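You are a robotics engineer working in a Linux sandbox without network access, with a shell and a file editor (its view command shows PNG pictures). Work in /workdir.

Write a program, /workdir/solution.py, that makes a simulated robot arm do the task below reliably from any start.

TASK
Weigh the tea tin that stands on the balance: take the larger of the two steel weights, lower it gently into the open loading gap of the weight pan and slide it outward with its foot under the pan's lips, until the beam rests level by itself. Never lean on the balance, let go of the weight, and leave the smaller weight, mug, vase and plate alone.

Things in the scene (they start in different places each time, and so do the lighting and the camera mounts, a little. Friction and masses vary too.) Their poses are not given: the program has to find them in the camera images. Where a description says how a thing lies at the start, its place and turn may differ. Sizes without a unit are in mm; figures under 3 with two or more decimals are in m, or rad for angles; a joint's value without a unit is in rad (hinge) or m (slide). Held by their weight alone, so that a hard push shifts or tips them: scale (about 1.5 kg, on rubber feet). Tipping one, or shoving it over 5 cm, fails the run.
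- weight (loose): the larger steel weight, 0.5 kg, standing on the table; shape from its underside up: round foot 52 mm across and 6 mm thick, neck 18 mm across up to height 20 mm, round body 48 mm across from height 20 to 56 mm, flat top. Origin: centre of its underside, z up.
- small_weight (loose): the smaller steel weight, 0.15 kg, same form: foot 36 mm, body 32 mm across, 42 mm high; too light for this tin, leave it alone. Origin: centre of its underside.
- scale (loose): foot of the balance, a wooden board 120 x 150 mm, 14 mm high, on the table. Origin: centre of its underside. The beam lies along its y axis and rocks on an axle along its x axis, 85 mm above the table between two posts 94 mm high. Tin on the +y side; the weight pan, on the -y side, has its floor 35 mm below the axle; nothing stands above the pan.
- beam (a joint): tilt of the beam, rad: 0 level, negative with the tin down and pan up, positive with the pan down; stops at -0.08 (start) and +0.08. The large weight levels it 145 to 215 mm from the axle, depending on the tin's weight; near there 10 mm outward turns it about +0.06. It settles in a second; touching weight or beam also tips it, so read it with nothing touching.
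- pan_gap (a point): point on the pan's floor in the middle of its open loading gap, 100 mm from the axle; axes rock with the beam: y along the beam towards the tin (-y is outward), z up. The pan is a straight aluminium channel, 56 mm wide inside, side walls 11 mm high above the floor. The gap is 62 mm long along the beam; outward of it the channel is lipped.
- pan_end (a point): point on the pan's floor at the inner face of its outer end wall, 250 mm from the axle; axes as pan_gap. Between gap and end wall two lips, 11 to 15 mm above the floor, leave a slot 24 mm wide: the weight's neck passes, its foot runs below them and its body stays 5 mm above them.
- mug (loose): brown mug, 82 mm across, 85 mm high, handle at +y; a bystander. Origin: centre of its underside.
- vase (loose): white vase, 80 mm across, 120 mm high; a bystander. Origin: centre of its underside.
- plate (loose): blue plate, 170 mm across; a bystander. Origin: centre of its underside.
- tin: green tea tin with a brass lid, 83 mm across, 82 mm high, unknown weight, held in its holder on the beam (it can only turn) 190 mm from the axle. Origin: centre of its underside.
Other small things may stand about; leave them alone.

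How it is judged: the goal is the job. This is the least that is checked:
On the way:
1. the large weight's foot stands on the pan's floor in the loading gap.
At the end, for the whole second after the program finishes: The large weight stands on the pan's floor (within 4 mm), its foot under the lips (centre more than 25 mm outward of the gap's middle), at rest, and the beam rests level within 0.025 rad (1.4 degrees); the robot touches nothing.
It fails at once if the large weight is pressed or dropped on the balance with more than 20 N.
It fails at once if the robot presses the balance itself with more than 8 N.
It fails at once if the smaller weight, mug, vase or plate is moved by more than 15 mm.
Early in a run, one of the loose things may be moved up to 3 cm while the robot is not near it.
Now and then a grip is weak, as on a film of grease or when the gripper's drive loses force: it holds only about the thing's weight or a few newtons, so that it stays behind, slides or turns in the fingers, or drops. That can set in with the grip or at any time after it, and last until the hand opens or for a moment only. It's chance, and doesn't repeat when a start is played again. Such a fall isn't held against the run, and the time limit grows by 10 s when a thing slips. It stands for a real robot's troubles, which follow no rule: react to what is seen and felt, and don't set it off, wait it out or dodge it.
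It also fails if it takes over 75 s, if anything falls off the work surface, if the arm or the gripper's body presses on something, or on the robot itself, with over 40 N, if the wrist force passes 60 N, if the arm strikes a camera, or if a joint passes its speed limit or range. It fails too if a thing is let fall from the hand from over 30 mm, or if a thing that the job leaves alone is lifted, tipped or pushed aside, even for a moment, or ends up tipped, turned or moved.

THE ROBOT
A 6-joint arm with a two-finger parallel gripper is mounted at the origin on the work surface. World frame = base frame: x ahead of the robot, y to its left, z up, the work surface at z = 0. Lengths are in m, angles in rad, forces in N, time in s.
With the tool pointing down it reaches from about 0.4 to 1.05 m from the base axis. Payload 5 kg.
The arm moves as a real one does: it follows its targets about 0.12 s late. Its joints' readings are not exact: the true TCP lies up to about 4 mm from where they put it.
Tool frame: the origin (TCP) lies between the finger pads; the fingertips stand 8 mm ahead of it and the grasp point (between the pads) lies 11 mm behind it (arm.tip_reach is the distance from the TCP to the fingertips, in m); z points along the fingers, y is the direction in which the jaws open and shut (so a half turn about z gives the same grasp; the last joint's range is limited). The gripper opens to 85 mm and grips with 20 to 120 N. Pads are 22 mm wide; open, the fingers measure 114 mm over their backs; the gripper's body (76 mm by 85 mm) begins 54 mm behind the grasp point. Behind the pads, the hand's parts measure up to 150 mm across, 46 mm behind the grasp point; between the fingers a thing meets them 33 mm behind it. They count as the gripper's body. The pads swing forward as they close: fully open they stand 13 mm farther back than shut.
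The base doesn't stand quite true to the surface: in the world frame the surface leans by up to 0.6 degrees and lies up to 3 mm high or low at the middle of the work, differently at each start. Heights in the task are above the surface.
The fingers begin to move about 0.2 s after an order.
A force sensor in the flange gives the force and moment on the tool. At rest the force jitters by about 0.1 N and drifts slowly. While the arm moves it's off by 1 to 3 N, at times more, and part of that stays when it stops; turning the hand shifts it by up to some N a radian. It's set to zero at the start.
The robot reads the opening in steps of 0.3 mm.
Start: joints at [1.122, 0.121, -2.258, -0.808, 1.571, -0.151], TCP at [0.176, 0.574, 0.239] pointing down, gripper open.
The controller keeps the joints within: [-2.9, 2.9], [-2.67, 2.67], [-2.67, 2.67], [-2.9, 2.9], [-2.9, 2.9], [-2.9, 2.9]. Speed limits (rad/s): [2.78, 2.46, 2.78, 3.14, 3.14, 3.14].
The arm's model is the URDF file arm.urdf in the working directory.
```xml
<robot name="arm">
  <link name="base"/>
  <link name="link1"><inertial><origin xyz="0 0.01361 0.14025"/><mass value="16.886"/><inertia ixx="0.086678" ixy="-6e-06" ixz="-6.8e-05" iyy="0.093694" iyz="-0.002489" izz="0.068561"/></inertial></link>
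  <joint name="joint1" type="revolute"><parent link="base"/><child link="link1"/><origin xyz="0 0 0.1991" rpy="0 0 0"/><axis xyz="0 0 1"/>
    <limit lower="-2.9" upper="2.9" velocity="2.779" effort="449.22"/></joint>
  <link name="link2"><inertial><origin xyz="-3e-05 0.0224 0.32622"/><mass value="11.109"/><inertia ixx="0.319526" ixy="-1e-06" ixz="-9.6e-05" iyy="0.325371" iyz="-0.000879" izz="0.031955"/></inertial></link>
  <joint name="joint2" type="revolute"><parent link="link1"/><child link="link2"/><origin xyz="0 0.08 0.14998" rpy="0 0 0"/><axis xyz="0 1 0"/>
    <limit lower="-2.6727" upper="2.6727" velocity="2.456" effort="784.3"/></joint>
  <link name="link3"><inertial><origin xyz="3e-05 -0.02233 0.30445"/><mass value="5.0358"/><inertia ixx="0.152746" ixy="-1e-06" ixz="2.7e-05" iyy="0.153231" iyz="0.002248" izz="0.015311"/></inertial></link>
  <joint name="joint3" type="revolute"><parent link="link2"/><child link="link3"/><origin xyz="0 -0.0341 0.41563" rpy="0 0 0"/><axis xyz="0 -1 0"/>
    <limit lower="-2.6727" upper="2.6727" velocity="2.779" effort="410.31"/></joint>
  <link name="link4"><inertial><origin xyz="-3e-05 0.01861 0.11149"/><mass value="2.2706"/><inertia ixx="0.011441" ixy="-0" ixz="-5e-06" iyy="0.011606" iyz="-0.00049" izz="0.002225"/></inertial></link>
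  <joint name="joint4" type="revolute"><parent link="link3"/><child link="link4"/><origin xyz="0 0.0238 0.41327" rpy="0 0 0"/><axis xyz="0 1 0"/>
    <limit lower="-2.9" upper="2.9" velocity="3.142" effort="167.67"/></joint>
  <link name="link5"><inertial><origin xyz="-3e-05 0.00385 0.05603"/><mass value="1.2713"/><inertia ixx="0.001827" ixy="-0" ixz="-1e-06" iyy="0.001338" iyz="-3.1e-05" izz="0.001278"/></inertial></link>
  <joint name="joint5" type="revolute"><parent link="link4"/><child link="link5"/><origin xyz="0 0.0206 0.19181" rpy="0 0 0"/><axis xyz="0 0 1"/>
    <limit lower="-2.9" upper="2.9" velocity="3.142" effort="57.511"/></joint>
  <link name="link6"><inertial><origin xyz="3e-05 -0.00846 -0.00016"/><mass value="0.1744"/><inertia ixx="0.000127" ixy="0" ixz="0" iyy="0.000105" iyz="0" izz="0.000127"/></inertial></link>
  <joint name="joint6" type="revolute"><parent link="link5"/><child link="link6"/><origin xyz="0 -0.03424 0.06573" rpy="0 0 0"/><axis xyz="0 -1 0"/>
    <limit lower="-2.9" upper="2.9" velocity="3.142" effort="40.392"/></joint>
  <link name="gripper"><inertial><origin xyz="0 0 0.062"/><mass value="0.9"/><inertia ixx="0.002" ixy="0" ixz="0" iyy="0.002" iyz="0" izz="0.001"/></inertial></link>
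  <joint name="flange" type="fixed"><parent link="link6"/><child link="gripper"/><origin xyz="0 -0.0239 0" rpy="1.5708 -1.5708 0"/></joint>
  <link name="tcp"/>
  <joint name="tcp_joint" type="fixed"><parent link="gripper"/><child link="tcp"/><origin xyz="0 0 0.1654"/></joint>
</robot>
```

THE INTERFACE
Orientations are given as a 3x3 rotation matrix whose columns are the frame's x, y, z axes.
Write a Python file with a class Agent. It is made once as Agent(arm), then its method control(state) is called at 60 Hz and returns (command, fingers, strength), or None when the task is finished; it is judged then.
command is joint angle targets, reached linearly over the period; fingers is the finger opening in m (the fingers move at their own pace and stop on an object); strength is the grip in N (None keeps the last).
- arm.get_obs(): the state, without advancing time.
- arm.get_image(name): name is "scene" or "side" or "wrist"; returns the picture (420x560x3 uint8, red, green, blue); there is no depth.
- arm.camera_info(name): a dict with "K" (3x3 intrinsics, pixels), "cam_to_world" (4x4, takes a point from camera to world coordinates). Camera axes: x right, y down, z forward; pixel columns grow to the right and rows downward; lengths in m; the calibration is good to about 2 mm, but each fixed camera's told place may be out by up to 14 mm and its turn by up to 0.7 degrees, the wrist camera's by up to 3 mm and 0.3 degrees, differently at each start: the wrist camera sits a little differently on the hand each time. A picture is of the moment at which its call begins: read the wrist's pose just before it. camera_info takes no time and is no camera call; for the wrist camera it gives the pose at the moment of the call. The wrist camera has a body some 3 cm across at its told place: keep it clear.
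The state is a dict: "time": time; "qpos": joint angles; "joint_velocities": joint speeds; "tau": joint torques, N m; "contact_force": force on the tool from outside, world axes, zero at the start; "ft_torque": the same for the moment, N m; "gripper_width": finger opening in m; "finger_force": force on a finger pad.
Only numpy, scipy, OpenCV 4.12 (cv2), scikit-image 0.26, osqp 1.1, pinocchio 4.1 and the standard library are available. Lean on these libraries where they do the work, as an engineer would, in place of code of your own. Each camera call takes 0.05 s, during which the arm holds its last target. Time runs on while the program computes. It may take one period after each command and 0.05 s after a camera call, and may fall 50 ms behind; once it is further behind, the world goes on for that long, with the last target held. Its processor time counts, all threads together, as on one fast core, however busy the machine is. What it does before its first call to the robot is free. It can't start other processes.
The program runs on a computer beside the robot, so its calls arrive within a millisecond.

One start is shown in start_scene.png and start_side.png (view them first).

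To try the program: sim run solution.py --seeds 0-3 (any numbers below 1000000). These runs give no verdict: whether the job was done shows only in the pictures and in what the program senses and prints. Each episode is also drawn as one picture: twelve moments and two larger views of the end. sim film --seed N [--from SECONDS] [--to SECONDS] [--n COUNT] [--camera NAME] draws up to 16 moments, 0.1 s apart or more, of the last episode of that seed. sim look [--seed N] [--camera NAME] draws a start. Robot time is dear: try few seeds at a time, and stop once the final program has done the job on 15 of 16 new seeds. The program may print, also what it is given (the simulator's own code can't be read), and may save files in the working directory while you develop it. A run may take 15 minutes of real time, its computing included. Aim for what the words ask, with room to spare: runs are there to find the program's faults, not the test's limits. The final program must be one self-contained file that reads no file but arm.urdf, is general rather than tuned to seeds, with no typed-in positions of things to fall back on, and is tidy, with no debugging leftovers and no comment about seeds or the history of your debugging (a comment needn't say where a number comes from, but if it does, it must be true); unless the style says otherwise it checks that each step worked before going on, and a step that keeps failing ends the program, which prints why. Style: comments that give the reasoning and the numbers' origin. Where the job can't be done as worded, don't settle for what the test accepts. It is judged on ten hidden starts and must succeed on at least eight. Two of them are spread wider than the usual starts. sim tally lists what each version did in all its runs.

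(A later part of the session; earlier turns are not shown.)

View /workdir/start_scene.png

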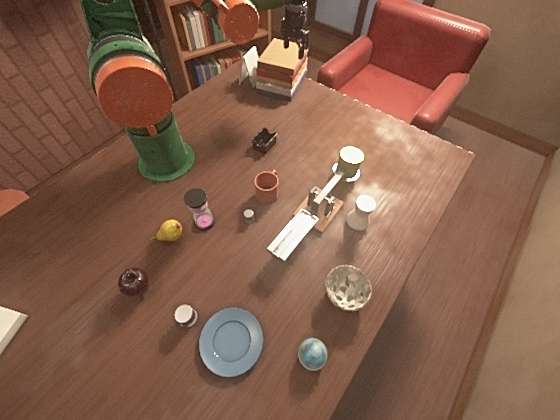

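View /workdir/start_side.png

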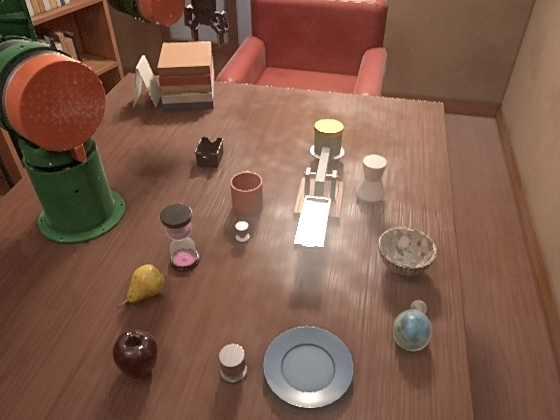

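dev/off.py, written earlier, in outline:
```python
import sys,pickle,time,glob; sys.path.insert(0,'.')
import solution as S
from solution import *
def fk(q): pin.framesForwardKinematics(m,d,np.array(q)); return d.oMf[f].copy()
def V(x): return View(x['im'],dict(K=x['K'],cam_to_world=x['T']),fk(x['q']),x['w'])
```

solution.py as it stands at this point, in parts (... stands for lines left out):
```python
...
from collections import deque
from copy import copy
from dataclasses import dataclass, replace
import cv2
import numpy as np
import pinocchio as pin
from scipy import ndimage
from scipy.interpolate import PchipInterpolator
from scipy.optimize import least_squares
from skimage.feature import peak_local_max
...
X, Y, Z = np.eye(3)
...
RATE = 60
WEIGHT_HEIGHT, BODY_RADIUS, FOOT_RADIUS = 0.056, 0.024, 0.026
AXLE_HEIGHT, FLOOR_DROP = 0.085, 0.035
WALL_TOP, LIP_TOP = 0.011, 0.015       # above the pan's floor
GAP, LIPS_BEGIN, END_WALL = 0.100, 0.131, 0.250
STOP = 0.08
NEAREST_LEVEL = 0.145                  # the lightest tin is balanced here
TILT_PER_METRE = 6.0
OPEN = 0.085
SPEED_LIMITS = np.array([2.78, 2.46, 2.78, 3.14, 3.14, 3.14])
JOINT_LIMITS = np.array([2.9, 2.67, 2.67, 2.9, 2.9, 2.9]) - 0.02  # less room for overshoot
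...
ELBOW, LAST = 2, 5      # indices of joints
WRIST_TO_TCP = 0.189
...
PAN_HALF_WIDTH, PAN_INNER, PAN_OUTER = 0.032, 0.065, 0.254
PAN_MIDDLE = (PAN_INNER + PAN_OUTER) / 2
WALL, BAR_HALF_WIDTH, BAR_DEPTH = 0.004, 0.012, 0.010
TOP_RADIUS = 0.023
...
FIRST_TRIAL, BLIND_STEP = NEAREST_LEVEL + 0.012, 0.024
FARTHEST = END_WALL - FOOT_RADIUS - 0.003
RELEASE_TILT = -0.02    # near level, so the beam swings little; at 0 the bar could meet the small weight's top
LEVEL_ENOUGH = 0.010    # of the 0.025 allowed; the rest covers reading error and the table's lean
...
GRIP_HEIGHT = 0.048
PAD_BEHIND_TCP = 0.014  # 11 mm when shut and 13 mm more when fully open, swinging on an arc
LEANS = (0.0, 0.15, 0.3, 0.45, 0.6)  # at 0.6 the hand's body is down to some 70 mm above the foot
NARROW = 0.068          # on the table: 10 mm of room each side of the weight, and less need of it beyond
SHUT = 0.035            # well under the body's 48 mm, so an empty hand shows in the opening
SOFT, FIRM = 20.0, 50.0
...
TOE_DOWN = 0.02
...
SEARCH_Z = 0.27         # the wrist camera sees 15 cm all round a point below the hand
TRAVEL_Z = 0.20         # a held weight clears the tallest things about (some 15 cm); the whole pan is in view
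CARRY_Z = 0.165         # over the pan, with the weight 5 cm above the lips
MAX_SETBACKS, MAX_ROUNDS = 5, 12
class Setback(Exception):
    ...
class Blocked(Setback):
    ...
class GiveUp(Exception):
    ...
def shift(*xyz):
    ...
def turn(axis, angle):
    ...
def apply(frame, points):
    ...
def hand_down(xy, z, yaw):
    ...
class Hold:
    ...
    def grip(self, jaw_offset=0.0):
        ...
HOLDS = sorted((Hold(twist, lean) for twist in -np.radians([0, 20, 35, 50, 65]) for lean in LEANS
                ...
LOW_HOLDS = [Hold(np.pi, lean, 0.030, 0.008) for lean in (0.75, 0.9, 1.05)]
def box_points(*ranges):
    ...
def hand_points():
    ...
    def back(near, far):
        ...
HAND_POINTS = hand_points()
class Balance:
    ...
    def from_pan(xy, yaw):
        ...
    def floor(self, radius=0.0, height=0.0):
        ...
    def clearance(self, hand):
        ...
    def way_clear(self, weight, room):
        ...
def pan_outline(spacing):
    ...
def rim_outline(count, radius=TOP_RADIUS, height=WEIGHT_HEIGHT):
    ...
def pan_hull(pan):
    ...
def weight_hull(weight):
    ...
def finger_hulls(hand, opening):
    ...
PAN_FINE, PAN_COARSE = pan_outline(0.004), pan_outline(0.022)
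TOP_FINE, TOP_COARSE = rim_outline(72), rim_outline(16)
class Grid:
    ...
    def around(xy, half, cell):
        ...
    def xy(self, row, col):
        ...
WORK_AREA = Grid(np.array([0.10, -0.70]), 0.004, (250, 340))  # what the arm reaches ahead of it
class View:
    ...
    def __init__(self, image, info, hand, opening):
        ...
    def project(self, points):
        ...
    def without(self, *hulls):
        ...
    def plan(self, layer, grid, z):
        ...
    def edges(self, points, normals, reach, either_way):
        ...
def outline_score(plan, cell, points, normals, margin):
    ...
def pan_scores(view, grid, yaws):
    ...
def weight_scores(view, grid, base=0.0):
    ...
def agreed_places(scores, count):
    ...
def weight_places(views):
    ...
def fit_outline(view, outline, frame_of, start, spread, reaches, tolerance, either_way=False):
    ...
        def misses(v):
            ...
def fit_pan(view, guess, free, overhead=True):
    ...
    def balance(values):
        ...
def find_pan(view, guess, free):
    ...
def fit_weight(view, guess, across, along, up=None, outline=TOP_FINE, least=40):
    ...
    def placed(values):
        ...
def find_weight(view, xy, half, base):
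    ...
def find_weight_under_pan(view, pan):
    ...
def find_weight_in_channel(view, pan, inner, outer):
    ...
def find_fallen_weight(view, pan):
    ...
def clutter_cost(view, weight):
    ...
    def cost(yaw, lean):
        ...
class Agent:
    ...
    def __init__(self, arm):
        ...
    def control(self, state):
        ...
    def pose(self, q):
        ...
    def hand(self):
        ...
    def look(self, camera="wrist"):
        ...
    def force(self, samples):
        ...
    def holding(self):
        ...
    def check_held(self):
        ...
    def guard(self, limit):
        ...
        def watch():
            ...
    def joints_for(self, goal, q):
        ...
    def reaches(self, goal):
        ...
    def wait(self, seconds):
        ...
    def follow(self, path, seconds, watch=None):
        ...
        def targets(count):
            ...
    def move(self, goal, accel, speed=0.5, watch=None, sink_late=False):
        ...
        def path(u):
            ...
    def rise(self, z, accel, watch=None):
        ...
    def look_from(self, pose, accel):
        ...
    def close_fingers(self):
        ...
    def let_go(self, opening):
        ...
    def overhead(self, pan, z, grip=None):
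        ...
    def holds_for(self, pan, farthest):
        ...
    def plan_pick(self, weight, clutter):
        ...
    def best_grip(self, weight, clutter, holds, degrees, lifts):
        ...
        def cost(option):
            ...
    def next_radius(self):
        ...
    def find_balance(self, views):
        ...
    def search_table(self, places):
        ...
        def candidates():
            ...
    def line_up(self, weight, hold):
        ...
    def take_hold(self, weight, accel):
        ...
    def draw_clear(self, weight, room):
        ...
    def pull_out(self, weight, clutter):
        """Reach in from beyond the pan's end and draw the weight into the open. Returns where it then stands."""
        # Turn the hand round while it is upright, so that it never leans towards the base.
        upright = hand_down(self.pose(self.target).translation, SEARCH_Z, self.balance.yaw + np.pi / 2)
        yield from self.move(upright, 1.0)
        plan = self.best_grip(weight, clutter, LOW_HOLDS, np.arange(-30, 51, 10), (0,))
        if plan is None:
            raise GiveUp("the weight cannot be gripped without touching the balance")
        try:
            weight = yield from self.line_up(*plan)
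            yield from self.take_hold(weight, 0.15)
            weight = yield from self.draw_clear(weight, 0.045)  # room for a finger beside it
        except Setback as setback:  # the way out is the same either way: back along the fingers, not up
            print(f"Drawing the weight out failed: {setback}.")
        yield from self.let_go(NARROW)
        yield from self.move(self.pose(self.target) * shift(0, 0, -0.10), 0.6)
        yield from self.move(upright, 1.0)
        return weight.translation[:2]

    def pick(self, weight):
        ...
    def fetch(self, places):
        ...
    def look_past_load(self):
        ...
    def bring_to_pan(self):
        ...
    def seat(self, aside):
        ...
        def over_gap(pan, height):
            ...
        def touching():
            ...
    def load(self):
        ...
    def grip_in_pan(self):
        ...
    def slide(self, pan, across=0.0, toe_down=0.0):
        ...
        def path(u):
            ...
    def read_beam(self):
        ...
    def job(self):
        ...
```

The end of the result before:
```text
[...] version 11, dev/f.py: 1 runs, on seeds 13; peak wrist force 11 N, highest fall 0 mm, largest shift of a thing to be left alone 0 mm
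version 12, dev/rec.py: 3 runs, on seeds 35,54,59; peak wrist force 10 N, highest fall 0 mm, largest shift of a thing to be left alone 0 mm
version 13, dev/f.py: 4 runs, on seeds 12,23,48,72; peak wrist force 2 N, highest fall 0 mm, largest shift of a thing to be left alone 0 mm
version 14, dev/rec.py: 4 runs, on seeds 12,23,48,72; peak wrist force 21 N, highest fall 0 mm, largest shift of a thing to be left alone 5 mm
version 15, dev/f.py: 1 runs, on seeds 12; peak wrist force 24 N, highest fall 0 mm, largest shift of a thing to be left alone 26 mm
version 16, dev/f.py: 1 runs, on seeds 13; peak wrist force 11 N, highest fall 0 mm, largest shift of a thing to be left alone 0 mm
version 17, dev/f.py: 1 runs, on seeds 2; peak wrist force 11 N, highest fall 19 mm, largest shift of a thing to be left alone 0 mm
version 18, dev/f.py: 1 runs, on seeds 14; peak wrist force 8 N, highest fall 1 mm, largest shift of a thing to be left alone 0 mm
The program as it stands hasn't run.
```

```bash
cd /workdir; python3 dev/off.py 73821 6bdf0 20261 3c547 7067a bb5c3 2>&1 | grep -E "pan|^[0-9a-f]{5}"; sim film --seed 12 --n 16; sim --help | head -30
```

```text
73821
 empty pan: None [36, 72] False [24, 72]
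  9 pan [ -0.4 157.4] [63, 72] [  -0.4 -155.5   -3.9] [63, 72] 0.076
  10 pan [ -0.4 157.4] [59, 72] [  -0.5 -154.9   -5.3] [59, 72] 0.086
6bdf0
 empty pan: None [36, 62] False [35, 60]
  8 pan None [32, 40] None [22, 72] 0.329
  9 pan None [32, 40] None [26, 72] 0.266
  10 pan [ 1.9 97.9] [65, 72] [  2.1 -97.7  -0.7] [66, 72] 0.076
  11 pan None [12, 34] None [25, 71] 0.297
14 nopan
15 nopan
16 nopan
17 nopan
  18 pan None [22, 59] None [23, 58] 0.306
20261
 empty pan: None [34, 72] False [37, 72]
  12 pan [ -0.8 109.3] [67, 72] [  -0.8 -109.6    0.4] [67, 72] 0.088
  13 pan [ -0.8 109.4] [66, 72] [  -0.8 -109.7    0.3] [67, 72] 0.067
  15 pan [ -0.7 157.4] [48, 72] [  -0.5 -157.    -0.9] [47, 72] 0.096
  16 pan [ -1.  157.4] [46, 72] [  -1.  -157.4   -0.1] [47, 72] 0.075
  18 pan [ -0.3 152.2] [52, 72] [  -0.2 -151.5   -1.6] [53, 72] 0.093
  19 pan [ -0.1 152.1] [48, 72] [  -0.1 -151.5   -1.5] [50, 72] 0.099
3c547
 empty pan: None [31, 72] False [40, 72]
  13 pan [ -0.5 155.8] [49, 72] [  -0.5 -156.7    1.4] [50, 72] 0.099
  14 pan [ -0.4 155.9] [54, 72] [  -0.4 -156.6    1.1] [54, 72] 0.087
  16 pan None [42, 72] None [34, 72] 0.29
  17 pan None [33, 72] None [40, 72] 0.356
  19 pan [  0.3 189.4] [55, 72] [  -3.9 -131.7    2.6] [45, 72] 0.092
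  20 pan None [37, 72] None [30, 72] 0.283
7067a
 empty pan: None [33, 72] False [39, 72]
  11 pan [ -0.3 158.1] [58, 72] [  -0.3 -157.2   -1.5] [58, 72] 0.106
  12 pan [ -0.1 158.1] [62, 72] [  -0.1 -157.3   -1.5] [61, 72] 0.073
  14 pan [ -0.3 181.6] [61, 72] [  -0.3 -181.1   -1. ] [61, 72] 0.079
  15 pan [ -0.1 181.6] [60, 72] [  -0.1 -180.7   -1.8] [60, 72] 0.079
  17 pan [ -0.5 205.5] [62, 72] [  -0.5 -205.8    1.6] [62, 72] 0.105
  18 pan [ -0.6 205.3] [63, 72] [  -0.5 -205.6    1.5] [62, 72] 0.09
  20 pan [ -0.2 201.1] [64, 72] [  -0.2 -201.4    1.1] [63, 72] 0.083
  21 pan [ -0.1 201. ] [61, 72] [  -0.1 -201.2    0.7] [60, 72] 0.079
bb5c3
 empty pan: None [35, 72] False [34, 72]
  10 pan [ -0.8 156.8] [64, 72] [  -0.8 -157.6    1.4] [64, 72] 0.105
  11 pan [ -0.8 156.8] [64, 72] [  -0.8 -157.5    1.1] [64, 72] 0.116
  13 pan [ -0.9 180.2] [56, 72] [  -0.9 -179.9   -1. ] [56, 72] 0.123
  14 pan [ -1.1 180.3] [58, 72] [  -1.  -179.7   -1.7] [58, 72] 0.156
picture: /workdir/pics/part_2_12.png
usage: sim [-h] {run,look,film,tally} ...

positional arguments:
  {run,look,film,tally}

options:
  -h, --help            show this help message and exit
```

View /workdir/pics/part_2_12.png

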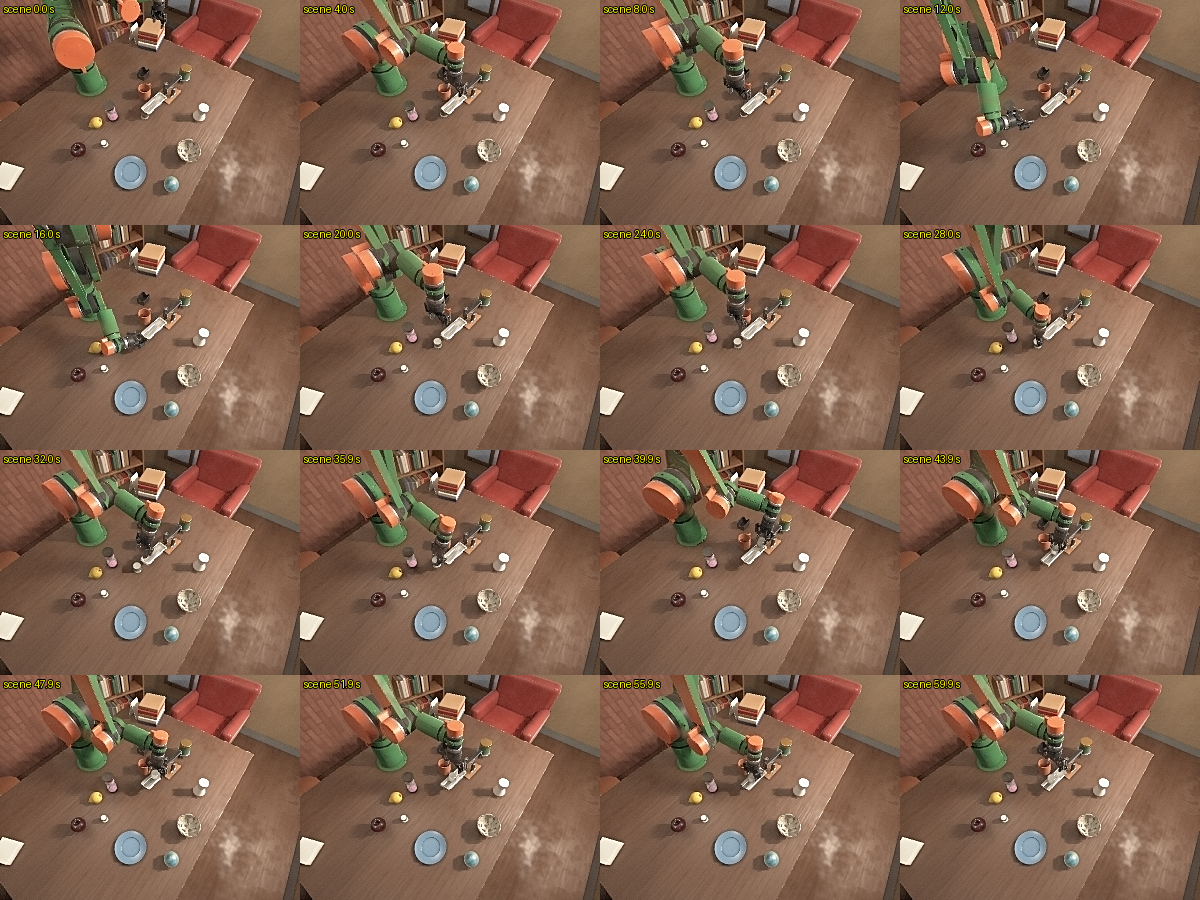

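```bash
cd /workdir; sim film --seed 12 --from 10 --to 21 --n 12 --camera side; cp pics/part_2_12.png /tmp/a.png 2>/dev/null; ls -t pics | head -3; python3 - <<'E'
import pickle,glob,os
for f in sorted(glob.glob('data/run_*.pkl'),key=os.path.getmtime)[-8:]:
    r,l=pickle.load(open(f,'rb')); print(f,len(r),round(l[-1]['time'],1))
E
```

```text
picture: /workdir/pics/part_3_12.png
part_3_12.png
part_2_12.png
film_37_14.png
data/run_df89d.pkl 20 42.4
data/run_62b20.pkl 20 41.5
data/run_bb5c3.pkl 15 44.5
data/run_7067a.pkl 22 58.1
data/run_3c547.pkl 21 58.5
data/run_20261.pkl 20 52.6
data/run_6bdf0.pkl 19 30.1
data/run_73821.pkl 11 23.9
```

View /workdir/pics/part_3_12.png

```bash
cd /workdir; cat dev/show.py; python3 - <<'E'
import pickle,glob,os
for f in sorted(glob.glob('data/run_*.pkl'),key=os.path.getmtime):
    r,l=pickle.load(open(f,'rb')); print(f,len(r),round(l[-1]['time'],1),[round(x['t'],1) for x in r[:12]])
E
```

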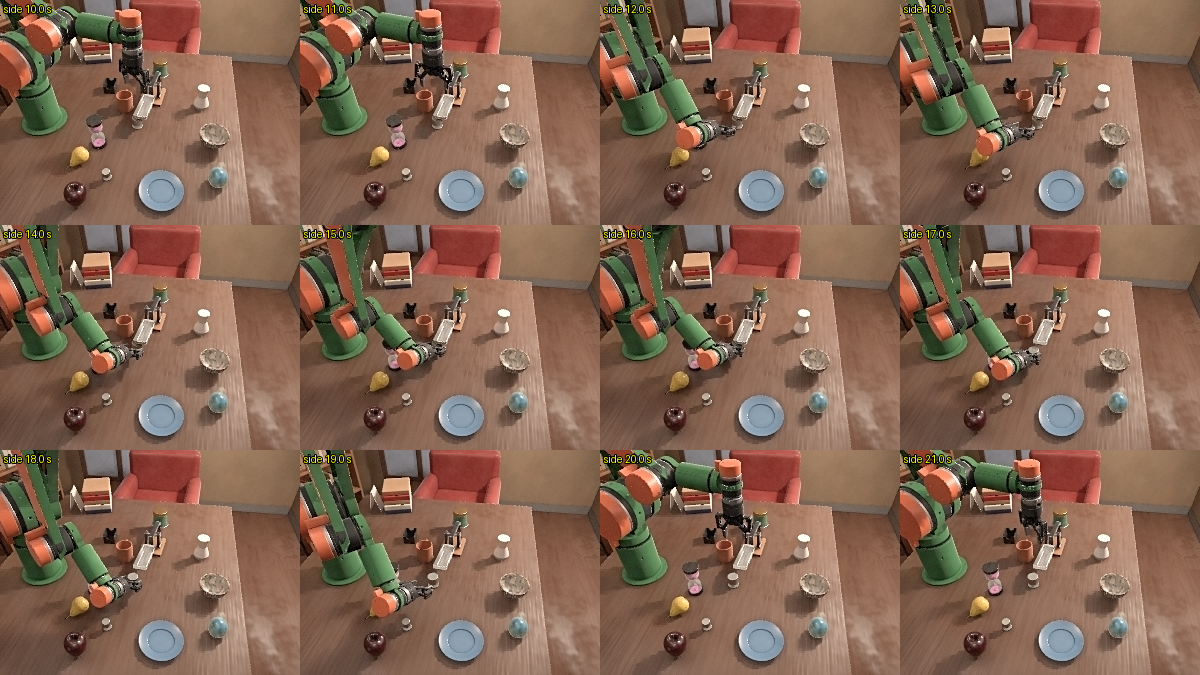

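```text
import sys,pickle,numpy as np,cv2
from pl import plot
r,l=pickle.load(open(f'data/run_{sys.argv[1]}.pkl','rb'))
idx=[int(a) for a in sys.argv[2:]] or range(2,len(r))
ims=[]
for i in idx:
    im=r[i]['im'].copy(); cv2.putText(im,'%d t=%.1f'%(i,r[i]['t']),(5,18),0,.6,(255,255,0),2); ims.append(im)
n=4 if len(ims)>9 else 3
while len(ims)%n: ims.append(ims[0]*0)
cv2.imwrite('m.png',np.vstack([np.hstack(ims[i:i+n]) for i in range(0,len(ims),n)])[...,::-1])
t=np.array([s['time'] for s in l])
plot(t,[('F',[s['contact_force'] for s in l],(-12,12)),('M',[s['ft_torque'] for s in l],(-.8,.8)),('w',[s['gripper_width'] for s in l],(.025,.09)),('ff',[s['finger_force'] for s in l],(0,100))],'m2.png')
data/run_7e453.pkl 16 34.4 [0.0, 0.1, 3.1, 4.3, 5.8, 7.2, 13.5, 15.1, 21.7, 22.0, 23.4, 28.1]
data/run_cc416.pkl 16 34.9 [0.0, 0.1, 3.5, 4.7, 6.0, 7.4, 13.6, 15.1, 21.9, 22.2, 23.9, 28.6]
data/run_f8b06.pkl 19 41.1 [0.0, 0.1, 3.6, 4.8, 6.2, 7.6, 13.7, 15.0, 21.9, 22.2, 23.6, 28.4]
data/run_6dd48.pkl 16 33.8 [0.0, 0.1, 2.8, 4.0, 5.5, 6.8, 13.0, 14.5, 21.3, 21.6, 23.1, 27.6]
data/run_702c8.pkl 16 34.4 [0.0, 0.1, 3.6, 4.8, 6.2, 7.5, 13.6, 15.1, 21.9, 22.2, 23.6, 28.2]
data/run_67350.pkl 16 49.6 [0.0, 0.1, 3.7, 4.9, 6.2, 10.2, 29.1, 30.3, 37.0, 37.3, 38.7, 43.3]
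data/run_214aa.pkl 16 25.3 [0.0, 0.1, 4.0, 5.2, 6.7, 8.0, 15.3, 15.6, 17.0, 17.1, 17.1, 18.7]
data/run_00186.pkl 17 36.9 [0.0, 0.1, 3.7, 4.9, 6.5, 7.8, 14.2, 16.9, 17.2, 22.0, 23.6, 30.3]
data/run_dac68.pkl 13 29.0 [0.0, 0.1, 3.5, 4.8, 6.5, 7.8, 14.4, 15.9, 22.7, 23.0, 24.5, 28.7]
data/run_6a329.pkl 19 42.1 [0.0, 0.1, 3.7, 5.0, 6.7, 8.4, 14.9, 16.5, 23.2, 23.5, 25.0, 29.6]
data/run_df89d.pkl 20 42.4 [0.0, 0.1, 3.4, 4.6, 6.4, 8.1, 15.0, 16.4, 23.2, 23.5, 24.9, 29.5]
data/run_62b20.pkl 20 41.5 [0.0, 0.1, 4.0, 5.2, 6.4, 8.2, 14.1, 15.7, 22.4, 22.7, 24.1, 28.7]
data/run_bb5c3.pkl 15 44.5 [0.0, 0.1, 3.6, 4.8, 6.3, 11.5, 22.7, 24.0, 29.9, 31.4, 38.0, 38.3]
data/run_7067a.pkl 22 58.1 [0.0, 0.1, 3.3, 4.5, 6.2, 8.2, 13.2, 23.9, 25.2, 31.1, 32.6, 39.4]
data/run_3c547.pkl 21 58.5 [0.0, 0.1, 2.9, 4.2, 6.0, 7.5, 12.5, 23.3, 24.7, 30.7, 32.1, 38.1]
data/run_20261.pkl 20 52.6 [0.0, 0.1, 3.9, 5.1, 6.7, 8.0, 14.3, 15.9, 22.5, 23.9, 30.2, 31.5]
data/run_6bdf0.pkl 19 30.1 [0.0, 0.1, 3.1, 4.5, 5.6, 7.0, 12.6, 14.0, 16.6, 16.9, 18.1, 19.5]
data/run_73821.pkl 11 23.9 [0.0, 0.1, 3.2, 4.4, 5.9, 7.2, 13.5, 15.0, 16.9, 23.6, 23.9]
```

```bash
cd /workdir; cat > dev/low.py <<'E'
import sys; sys.path.insert(0,'dev')
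from off import *
class Arm:
    def __init__(s,x): s.x=x
    def get_obs(s): return dict(qpos=s.x['q'])
    def camera_info(s,n): return dict(cam_to_world=s.x['T'])
np.set_printoptions(precision=3)
for n in sys.argv[1:]:
    r,l=pickle.load(open(f'data/run_{n}.pkl','rb')); vs=[V(x) for x in r]; yaws=np.radians(np.arange(-84,85,4))
    xy,i=agreed_places([pan_scores(v,WORK_AREA,yaws) for v in vs[:2]],4)[0]
    pan=find_pan(vs[2],Balance.from_pan(xy,yaws[i]),('x','y','z','yaw')); pan=find_pan(vs[3],pan,('x','y','z','yaw','lean'))
    w=find_weight_under_pan(vs[5],pan) or find_weight(vs[5],pan.floor(.26).translation,.14,0)
    print(n,pan,w.translation,pan.floor().actInv(w.translation))
    a=Agent(Arm(r[6])); a.balance=pan; cl=clutter_cost(vs[5],w)
    q=r[6]['q']; print('used',fk(q).rotation[:,2])
    for hold in LOW_HOLDS:
        for deg in range(-30,91,10):
            sp=np.radians(deg); hand=w*turn(Z,pan.yaw+sp)*hold.grip(); c=pan.clearance(hand)
            if not a.reaches(hand): continue
            q=a.joints_for(hand,a.target); a.pose(q)
            print(hold.lean,deg,'clear %.4f'%c,'j4',a.data.oMi[4].translation,'j5',a.data.oMi[5].translation,'j6',a.data.oMi[6].translation,'clut %.3f'%cl(pan.yaw+sp+hold.twist-np.pi/2,hold.lean))
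E
python3 dev/low.py 7067a 3c547; python3 dev/show.py 3c547 0 1 2 4 5 6
```

View /workdir/m.png

```text
7067a Balance(x=np.float64(0.5457246346806415), y=np.float64(0.20371986740441522), z=np.float64(0.09008948007080557), yaw=np.float64(-0.09800246320000487), lean=np.float64(-0.002562559367986344), tilt=-0.08) [ 0.55  -0.047  0.006] [ 0.029 -0.242 -0.07 ]
used [-0.32   0.712 -0.625]
0.75 -20 clear 0.0000 j4 [ 0.254 -0.069  0.215] j5 [ 0.43  -0.148  0.2  ] j6 [ 0.496 -0.16   0.17 ] clut 0.211
0.75 -10 clear 0.0000 j4 [ 0.283 -0.083  0.253] j5 [ 0.455 -0.158  0.21 ] j6 [ 0.517 -0.168  0.17 ] clut 0.170
0.75 0 clear 0.0023 j4 [ 0.315 -0.095  0.285] j5 [ 0.482 -0.165  0.218] j6 [ 0.538 -0.172  0.17 ] clut 0.132
0.75 10 clear 0.0065 j4 [ 0.348 -0.105  0.31 ] j5 [ 0.51  -0.168  0.224] j6 [ 0.56  -0.172  0.17 ] clut 0.098
0.75 20 clear 0.0066 j4 [ 0.381 -0.111  0.329] j5 [ 0.537 -0.166  0.229] j6 [ 0.581 -0.168  0.17 ] clut 0.072
0.75 30 clear 0.0065 j4 [ 0.412 -0.113  0.343] j5 [ 0.563 -0.16   0.233] j6 [ 0.602 -0.161  0.17 ] clut 0.057
0.75 40 clear 0.0066 j4 [ 0.439 -0.11   0.354] j5 [ 0.586 -0.15   0.235] j6 [ 0.621 -0.15   0.17 ] clut 0.055
0.9 -20 clear 0.0000 j4 [ 0.252 -0.08   0.212] j5 [ 0.422 -0.166  0.181] j6 [ 0.488 -0.177  0.15 ] clut 0.211
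0.9 -10 clear 0.0024 j4 [ 0.289 -0.1    0.258] j5 [ 0.452 -0.178  0.193] j6 [ 0.512 -0.186  0.15 ] clut 0.170
0.9 0 clear 0.0065 j4 [ 0.329 -0.117  0.294] j5 [ 0.484 -0.187  0.202] j6 [ 0.536 -0.19   0.15 ] clut 0.132
0.9 10 clear 0.0099 j4 [ 0.37  -0.131  0.319] j5 [ 0.517 -0.191  0.209] j6 [ 0.561 -0.19   0.15 ] clut 0.098
0.9 20 clear 0.0126 j4 [ 0.41  -0.138  0.338] j5 [ 0.548 -0.189  0.213] j6 [ 0.586 -0.186  0.15 ] clut 0.072
0.9 30 clear 0.0126 j4 [ 0.446 -0.14   0.35 ] j5 [ 0.578 -0.182  0.217] j6 [ 0.61  -0.178  0.15 ] clut 0.057
0.9 40 clear 0.0128 j4 [ 0.478 -0.136  0.359] j5 [ 0.606 -0.17   0.219] j6 [ 0.631 -0.166  0.15 ] clut 0.055
1.05 -20 clear 0.0000 j4 [ 0.254 -0.092  0.214] j5 [ 0.417 -0.181  0.162] j6 [ 0.482 -0.191  0.127] clut 0.211
1.05 -10 clear 0.0063 j4 [ 0.301 -0.12   0.268] j5 [ 0.452 -0.197  0.176] j6 [ 0.508 -0.2    0.127] clut 0.170
1.05 0 clear 0.0097 j4 [ 0.351 -0.143  0.304] j5 [ 0.489 -0.207  0.185] j6 [ 0.535 -0.206  0.127] clut 0.132
1.05 10 clear 0.0126 j4 [ 0.399 -0.16   0.327] j5 [ 0.525 -0.212  0.191] j6 [ 0.563 -0.206  0.127] clut 0.098
1.05 20 clear 0.0154 j4 [ 0.443 -0.168  0.342] j5 [ 0.561 -0.21   0.194] j6 [ 0.59  -0.201  0.127] clut 0.072
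1.05 30 clear 0.0181 j4 [ 0.483 -0.168  0.352] j5 [ 0.594 -0.201  0.197] j6 [ 0.616 -0.192  0.127] clut 0.057
3c547 Balance(x=np.float64(0.49717405655585445), y=np.float64(0.2735094761080869), z=np.float64(0.08699803177272349), yaw=np.float64(-0.06610666304966556), lean=np.float64(-0.016024635874505956), tilt=-0.08) [0.464 0.038 0.006] [-0.018 -0.229 -0.069]
used [ 0.208  0.841 -0.5  ]
0.75 -10 clear 0.0000 j4 [ 0.192 -0.015  0.244] j5 [ 0.37  -0.078  0.207] j6 [ 0.434 -0.084  0.17 ] clut 0.156
0.75 0 clear 0.0000 j4 [ 0.223 -0.026  0.277] j5 [ 0.397 -0.084  0.216] j6 [ 0.455 -0.087  0.17 ] clut 0.169
0.75 10 clear 0.0000 j4 [ 0.257 -0.035  0.303] j5 [ 0.425 -0.086  0.222] j6 [ 0.477 -0.086  0.17 ] clut 0.191
0.75 20 clear 0.0000 j4 [ 0.29  -0.041  0.323] j5 [ 0.452 -0.083  0.228] j6 [ 0.499 -0.082  0.17 ] clut 0.221
0.75 30 clear 0.0000 j4 [ 0.321 -0.042  0.338] j5 [ 0.478 -0.077  0.232] j6 [ 0.519 -0.074  0.17 ] clut 0.254
0.75 40 clear 0.0000 j4 [ 0.349 -0.039  0.35 ] j5 [ 0.501 -0.066  0.235] j6 [ 0.537 -0.063  0.17 ] clut 0.289
0.75 50 clear 0.0000 j4 [ 0.373 -0.031  0.358] j5 [ 0.522 -0.051  0.237] j6 [ 0.554 -0.049  0.17 ] clut 0.326
0.9 -10 clear 0.0000 j4 [ 0.198 -0.028  0.25 ] j5 [ 0.368 -0.098  0.191] j6 [ 0.429 -0.102  0.15 ] clut 0.156
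0.9 0 clear 0.0010 j4 [ 0.239 -0.045  0.287] j5 [ 0.4   -0.105  0.201] j6 [ 0.454 -0.106  0.15 ] clut 0.169
0.9 10 clear 0.0000 j4 [ 0.28  -0.057  0.314] j5 [ 0.433 -0.108  0.207] j6 [ 0.479 -0.105  0.15 ] clut 0.191
0.9 20 clear 0.0000 j4 [ 0.32  -0.064  0.333] j5 [ 0.464 -0.105  0.212] j6 [ 0.504 -0.1    0.15 ] clut 0.221
0.9 30 clear 0.0000 j4 [ 0.356 -0.065  0.347] j5 [ 0.494 -0.098  0.216] j6 [ 0.527 -0.091  0.15 ] clut 0.254
0.9 40 clear 0.0000 j4 [ 0.389 -0.061  0.356] j5 [ 0.521 -0.085  0.218] j6 [ 0.548 -0.078  0.15 ] clut 0.289
1.05 -10 clear 0.0046 j4 [ 0.212 -0.045  0.262] j5 [ 0.369 -0.115  0.174] j6 [ 0.426 -0.117  0.127] clut 0.156
1.05 0 clear 0.0057 j4 [ 0.262 -0.068  0.299] j5 [ 0.405 -0.125  0.184] j6 [ 0.453 -0.121  0.127] clut 0.169
1.05 10 clear 0.0000 j4 [ 0.31  -0.083  0.323] j5 [ 0.442 -0.128  0.19 ] j6 [ 0.481 -0.12   0.127] clut 0.191
1.05 20 clear 0.0000 j4 [ 0.355 -0.09   0.339] j5 [ 0.477 -0.125  0.194] j6 [ 0.508 -0.115  0.127] clut 0.221
1.05 30 clear 0.0000 j4 [ 0.395 -0.09   0.349] j5 [ 0.51  -0.116  0.196] j6 [ 0.534 -0.105  0.127] clut 0.254
```

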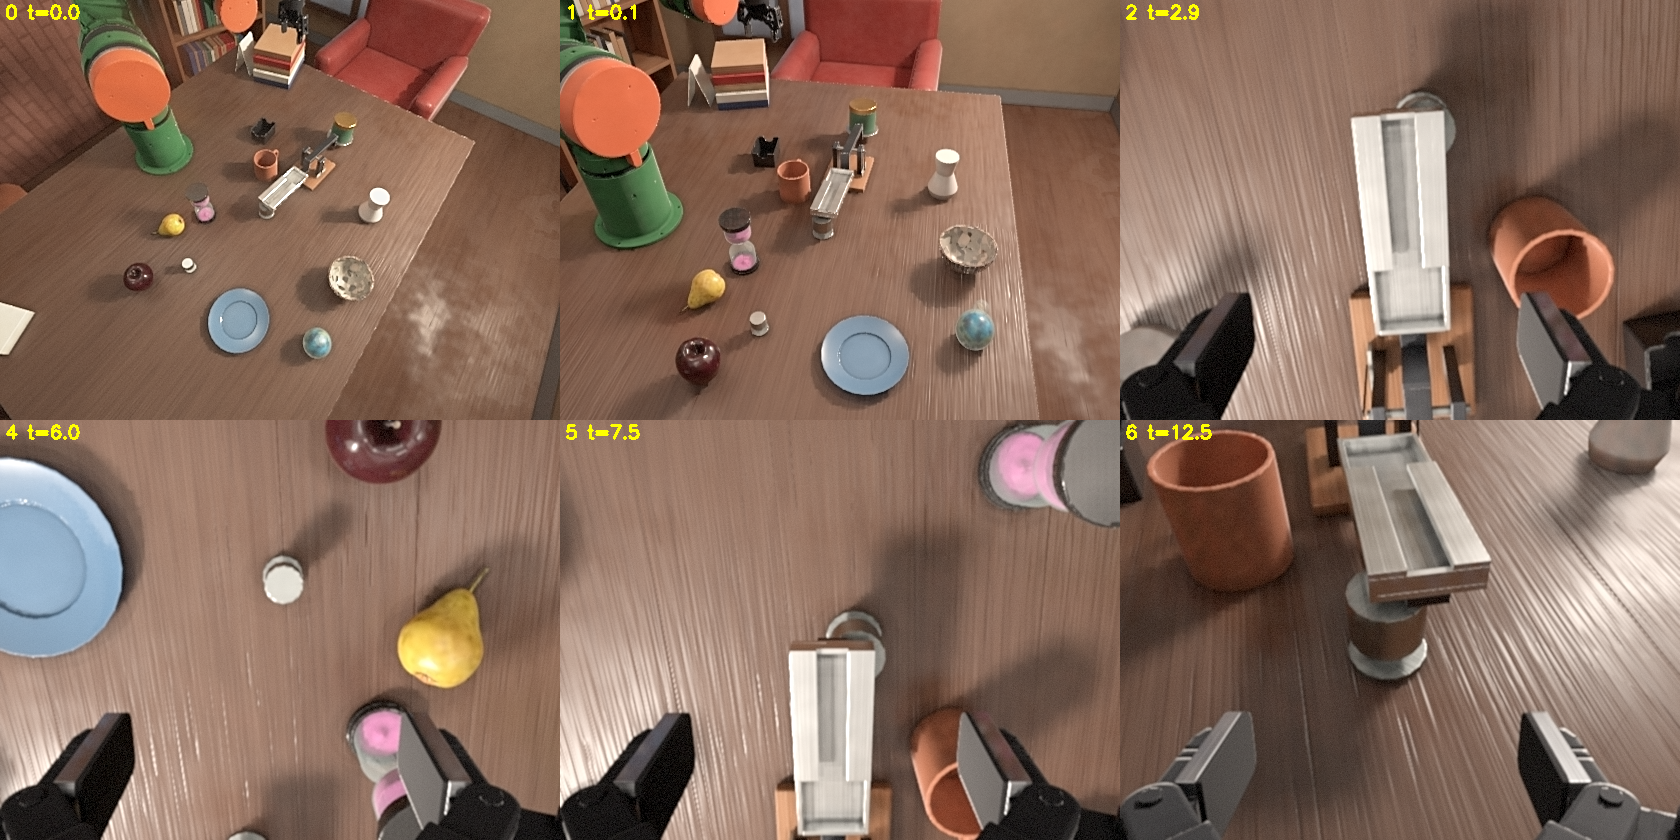

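```bash
cd /workdir; cat dev/ed.py - > dev/edit13.py <<'E'
rep('''        plan = self.best_grip(weight, clutter, LOW_HOLDS, np.arange(-30, 51, 10), (0,))
''','''        bearing = np.arctan2(weight.translation[1], weight.translation[0])

        def risk(yaw, lean):
            # The forearm comes down to some 12 cm, among the taller things. The more the hand leans away from
            # the base, the steeper the forearm stands and the less of it is that low; this counts most.
            return clutter(yaw, lean) + 0.5 * np.cos(yaw - bearing)

        plan = self.best_grip(weight, risk, LOW_HOLDS, np.arange(-30, 51, 10), (0,))
''')
save()
E
python3 dev/edit13.py; cat solution.py dev/tail.py > dev/rec.py; sim run dev/rec.py --seeds 12; (cat solution.py dev/tail.py dev/fault.py; echo "_arm('seat',1.2,0.3)") > dev/f.py; sim run dev/f.py --seeds 2; sim tally | tail -4
```

```text
seed 12: ran (52.85 s, 0.52 s of it while the program computed)
  peaks (forces smoothed over 0.04 s; joint_speed as a share of its limit): {'wrist_N': 24.46, 'joint_speed': 0.6}
  printed:
       4.2 find_balance (array([ 0.4971,  0.2735,  0.087 , -0.0657, -0.0176, -0.08  ]), 0, 0.0) [124, 126]
       7.6 search_table (array([0.4636, 0.0376, 0.0061]), array([-0.0179, -0.2286, -0.0686])) [72, 79]
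       12.5 line_up (array([0.461 , 0.0358, 0.0062]), -0.0, 1.05, 0.0052) [78, 106]
       20.0 pull_out [ 0.4571 -0.0235] [78, 106]
       23.4 search_table (array([ 0.458 , -0.0221,  0.0091]), array([-0.0196, -0.2886, -0.0715])) [72, 72]
       24.8 line_up (array([ 0.4567, -0.0209,  0.0063]), -0.52, 0.15, 0.0047) [72, 72]
       31.1 bring_to_pan (array([ 0.4967,  0.2745,  0.087 , -0.0648, -0.0176, -0.08  ]), array([-0.0007, -0.002 ,  0.039 ])) [61, 64]
       35.4 seat (array([ 0.4961,  0.2745,  0.0855, -0.0648, -0.0176, -0.05  ]), array([-0.001 , -0.0025,  0.0397])) [46, 47]
       39.4 read_beam [ 0.4972  0.2735  0.087  -0.0663 -0.0176 -0.0777] [125, 126]
    Weight 157.2 mm from the axle, beam at -0.0777 rad.
       42.2 grip_in_pan (array([ 0.4965,  0.2738,  0.0852, -0.0663, -0.0176, -0.0777]), -0.0, 0.1572) [46, 72]
       45.6 read_beam [ 0.4972  0.2736  0.087  -0.0661 -0.0176 -0.0489] [122, 126]
    Weight 181.2 mm from the axle, beam at -0.0489 rad.
       48.4 grip_in_pan (array([ 0.4967,  0.2738,  0.0856, -0.0661, -0.0176, -0.0489]), -0.0006, 0.1805) [50, 72]
       51.5 read_beam [ 0.4971  0.2737  0.087  -0.0658 -0.0176  0.0001] [117, 126]
    Weight 188.7 mm from the axle, beam at +0.0001 rad.
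    The beam rests level.
    data/run_3c547.pkl
seed 12 drawn, picture: /workdir/pics/film_38_12.png
1 run
seed 2: ran (44.95 s, 0.28 s of it while the program computed)
  peaks (forces smoothed over 0.04 s; joint_speed as a share of its limit): {'wrist_N': 10.21, 'joint_speed': 0.51}
  printed:
       4.5 find_balance (array([ 0.4644,  0.1921,  0.085 , -0.1108,  0.0123, -0.08  ]), -35, 0.3) [108, 108]
       5.6 search_table (array([ 0.5191, -0.0044,  0.003 ]), array([ 0.0761, -0.1832, -0.0597])) [70, 72]
       7.0 line_up (array([ 0.5211, -0.0049,  0.0002]), -0.87, 0.3, 0.0181) [71, 72]
       13.0 bring_to_pan (array([ 0.4637,  0.1922,  0.085 , -0.1108,  0.0123, -0.08  ]), array([-0.001 , -0.0032,  0.0379])) [66, 66]
    Setback at 14.7 s: unexpected force [-0.2  0.2  5.1] N.
       17.3 read_beam [ 0.4643  0.1921  0.085  -0.1106  0.0123 -0.0794] [93, 107]
       22.8 bring_to_pan (array([ 0.4639,  0.1921,  0.085 , -0.1139,  0.0123, -0.08  ]), array([-0.0012, -0.0018,  0.0329])) [65, 65]
       27.1 seat (array([ 0.4632,  0.1916,  0.0848, -0.1139,  0.0123, -0.05  ]), array([-0.001 , -0.0017,  0.0326])) [64, 64]
       31.3 read_beam [ 0.464   0.192   0.085  -0.1142  0.0123 -0.0789] [107, 107]
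    Weight 157.8 mm from the axle, beam at -0.0789 rad.
       34.0 grip_in_pan (array([ 0.4637,  0.1916,  0.0851, -0.1142,  0.0123, -0.0789]), -0.0004, 0.1569) [67, 72]
       37.6 read_beam [ 0.4642  0.1921  0.085  -0.115   0.0123  0.013 ] [107, 107]
    Weight 180.3 mm from the axle, beam at +0.0130 rad.
       40.5 grip_in_pan (array([ 0.4641,  0.1918,  0.0849, -0.115 ,  0.0123,  0.013 ]), 0.0, 0.1808) [65, 72]
       43.6 read_beam [ 0.4641  0.1921  0.085  -0.1147  0.0123  0.0014] [107, 107]
    Weight 178.1 mm from the axle, beam at +0.0014 rad.
    The beam rests level.
    data/run_6bdf0.pkl
seed 2 drawn, picture: /workdir/pics/film_39_2.png
1 run
version 18, dev/f.py: 1 runs, on seeds 14; peak wrist force 8 N, highest fall 1 mm, largest shift of a thing to be left alone 0 mm
version 19, dev/rec.py: 1 runs, on seeds 12; peak wrist force 24 N, highest fall 0 mm, largest shift of a thing to be left alone 0 mm
version 20, dev/f.py: 1 runs, on seeds 2; peak wrist force 10 N, highest fall 14 mm, largest shift of a thing to be left alone 0 mm
The program as it stands hasn't run.
```

```bash
cd /workdir; md5sum solution.py; sim run solution.py --seeds 100-103; sim tally | tail -2
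```

```text
0d6aedd64d485404717d2cac53ee072f  solution.py
seed 100: ran (37.27 s, 0.43 s of it while the program computed)
  peaks (forces smoothed over 0.04 s; joint_speed as a share of its limit): {'wrist_N': 7.52, 'joint_speed': 0.33}
  printed:
    Weight 156.9 mm from the axle, beam at -0.0780 rad.
    Weight 180.2 mm from the axle, beam at -0.0603 rad.
    Weight 190.6 mm from the axle, beam at -0.0044 rad.
    The beam rests level.
seed 101: ran (36.14 s, 0.26 s of it while the program computed)
  peaks (forces smoothed over 0.04 s; joint_speed as a share of its limit): {'wrist_N': 8.61, 'joint_speed': 0.4}
  printed:
    Weight 157.9 mm from the axle, beam at -0.0793 rad.
    Weight 181.8 mm from the axle, beam at -0.0465 rad.
    Weight 189.7 mm from the axle, beam at -0.0017 rad.
    The beam rests level.
seed 102: ran (22.75 s, 0.25 s of it while the program computed)
  peaks (forces smoothed over 0.04 s; joint_speed as a share of its limit): {'wrist_N': 8.56, 'joint_speed': 0.53}
  printed:
    Weight 157.1 mm from the axle, beam at -0.0020 rad.
    The beam rests level.
seed 103: ran (30.84 s, 0.09 s of it while the program computed)
  peaks (forces smoothed over 0.04 s; joint_speed as a share of its limit): {'wrist_N': 5.9, 'joint_speed': 0.34}
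  printed:
    Weight 158.4 mm from the axle, beam at -0.0102 rad.
    Weight 160.1 mm from the axle, beam at -0.0000 rad.
    The beam rests level.
seed 100 drawn, picture: /workdir/pics/film_43_100.png
seed 101 drawn, picture: /workdir/pics/film_43_101.png
seed 102 drawn, picture: /workdir/pics/film_43_102.png
seed 103 drawn, picture: /workdir/pics/film_43_103.png
4 run
version 20, dev/f.py: 1 runs, on seeds 2; peak wrist force 10 N, highest fall 14 mm, largest shift of a thing to be left alone 0 mm
version 21, solution.py as it stands: 4 runs, on seeds 100-103; peak wrist force 9 N, highest fall 0 mm, largest shift of a thing to be left alone 0 mm
```

View /workdir/pics/film_43_100.png

```bash
cd /workdir; sim run solution.py --seeds 104-107; sim tally | tail -1
```

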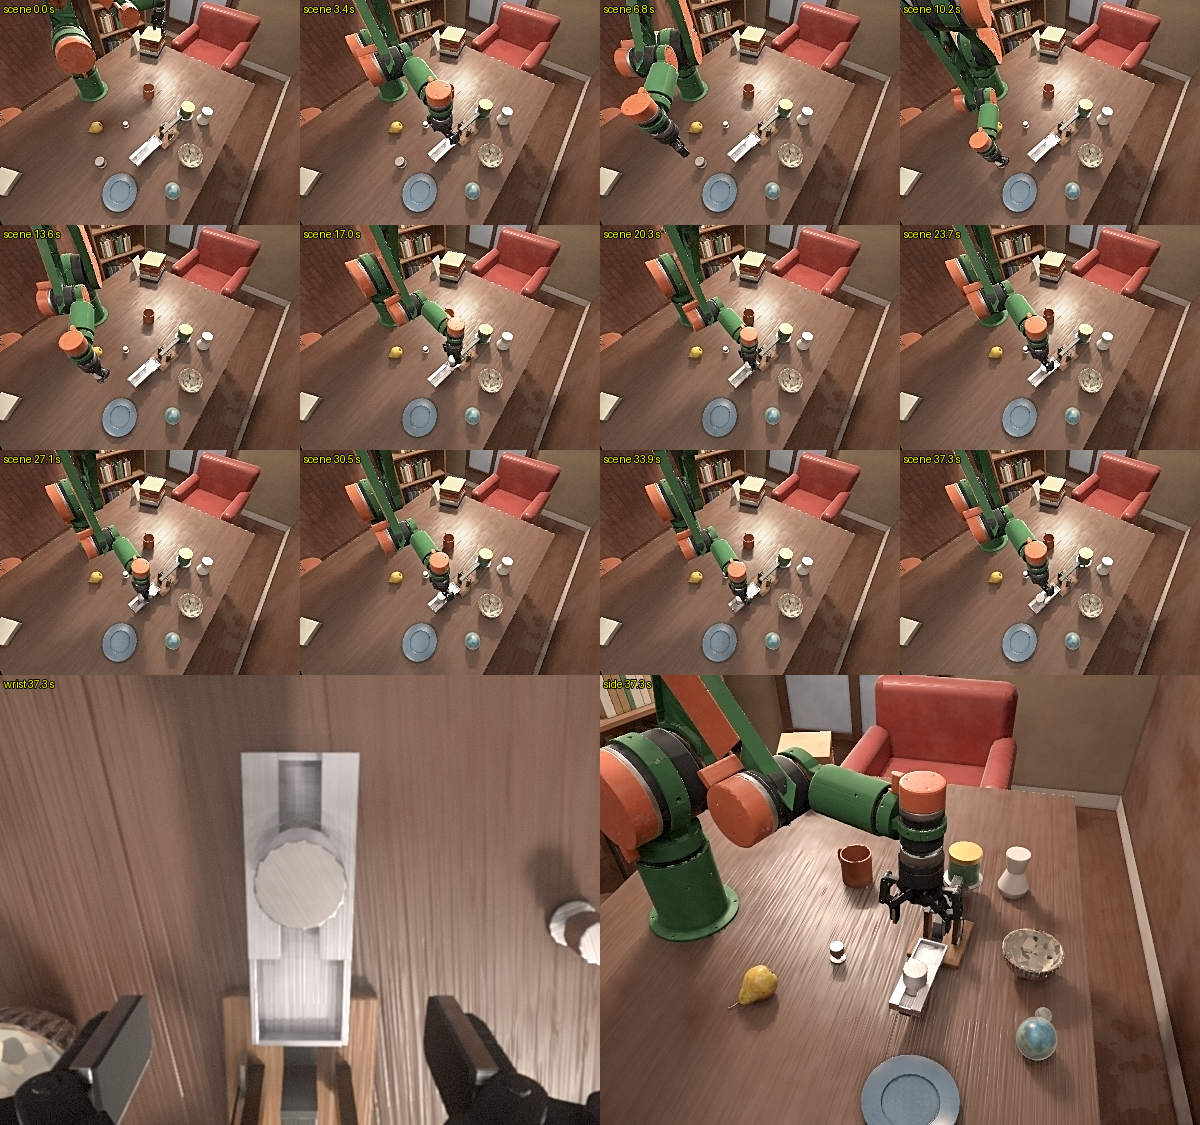

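```text
seed 104: ran (36.54 s, 0.16 s of it while the program computed)
  peaks (forces smoothed over 0.04 s; joint_speed as a share of its limit): {'wrist_N': 7.96, 'joint_speed': 0.41}
  printed:
    Setback at 10.3 s: the weight slides in the fingers.
    Weight 158.8 mm from the axle, beam at -0.0167 rad.
    Weight 161.5 mm from the axle, beam at -0.0009 rad.
    The beam rests level.
seed 105: ran (35.86 s, 0.31 s of it while the program computed)
  peaks (forces smoothed over 0.04 s; joint_speed as a share of its limit): {'wrist_N': 9.52, 'joint_speed': 0.45}
  printed:
    Weight 157.8 mm from the axle, beam at -0.0800 rad.
    Weight 181.4 mm from the axle, beam at -0.0657 rad.
    Weight 192.3 mm from the axle, beam at -0.0049 rad.
    The beam rests level.
seed 106: ran (44.36 s, 0.28 s of it while the program computed)
  peaks (forces smoothed over 0.04 s; joint_speed as a share of its limit): {'wrist_N': 7.76, 'joint_speed': 0.33}
  printed:
    Setback at 11.1 s: the weight slides in the fingers.
    Weight 158.0 mm from the axle, beam at -0.0816 rad.
    Weight 181.8 mm from the axle, beam at -0.0586 rad.
    Weight 191.6 mm from the axle, beam at -0.0046 rad.
    The beam rests level.
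seed 107: ran (10.87 s, 0.31 s of it while the program computed)
  peaks (forces smoothed over 0.04 s; joint_speed as a share of its limit): {'wrist_N': 1.62, 'joint_speed': 0.43}
  printed:
    Giving up: the balance was not found.
seed 104 drawn, picture: /workdir/pics/film_47_104.png
seed 105 drawn, picture: /workdir/pics/film_47_105.png
seed 106 drawn, picture: /workdir/pics/film_47_106.png
seed 107 drawn, picture: /workdir/pics/film_47_107.png
4 run
version 21, solution.py as it stands: 8 runs, on seeds 100-107; peak wrist force 10 N, highest fall 0 mm, largest shift of a thing to be left alone 0 mm
```

View /workdir/pics/film_47_107.png

```bash
cd /workdir; sim run dev/rec.py --seeds 107
```

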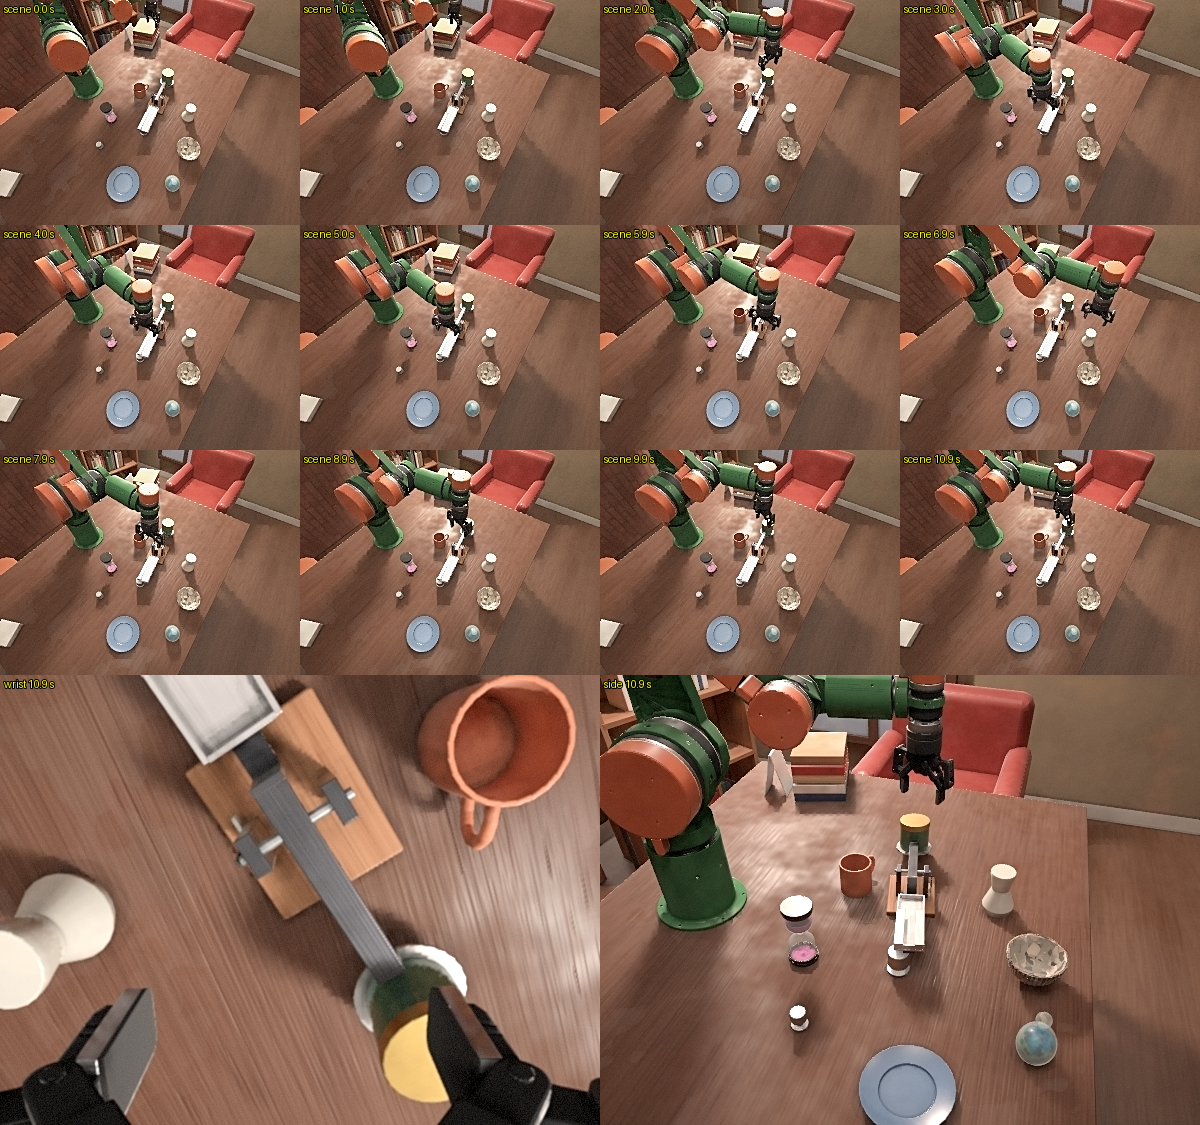

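```text
seed 107: ran (10.75 s, 0.18 s of it while the program computed)
  peaks (forces smoothed over 0.04 s; joint_speed as a share of its limit): {'wrist_N': 1.61, 'joint_speed': 0.43}
  printed:
    Giving up: the balance was not found.
    data/run_eb9d4.pkl
seed 107 drawn, picture: /workdir/pics/film_48_107.png
1 run
```

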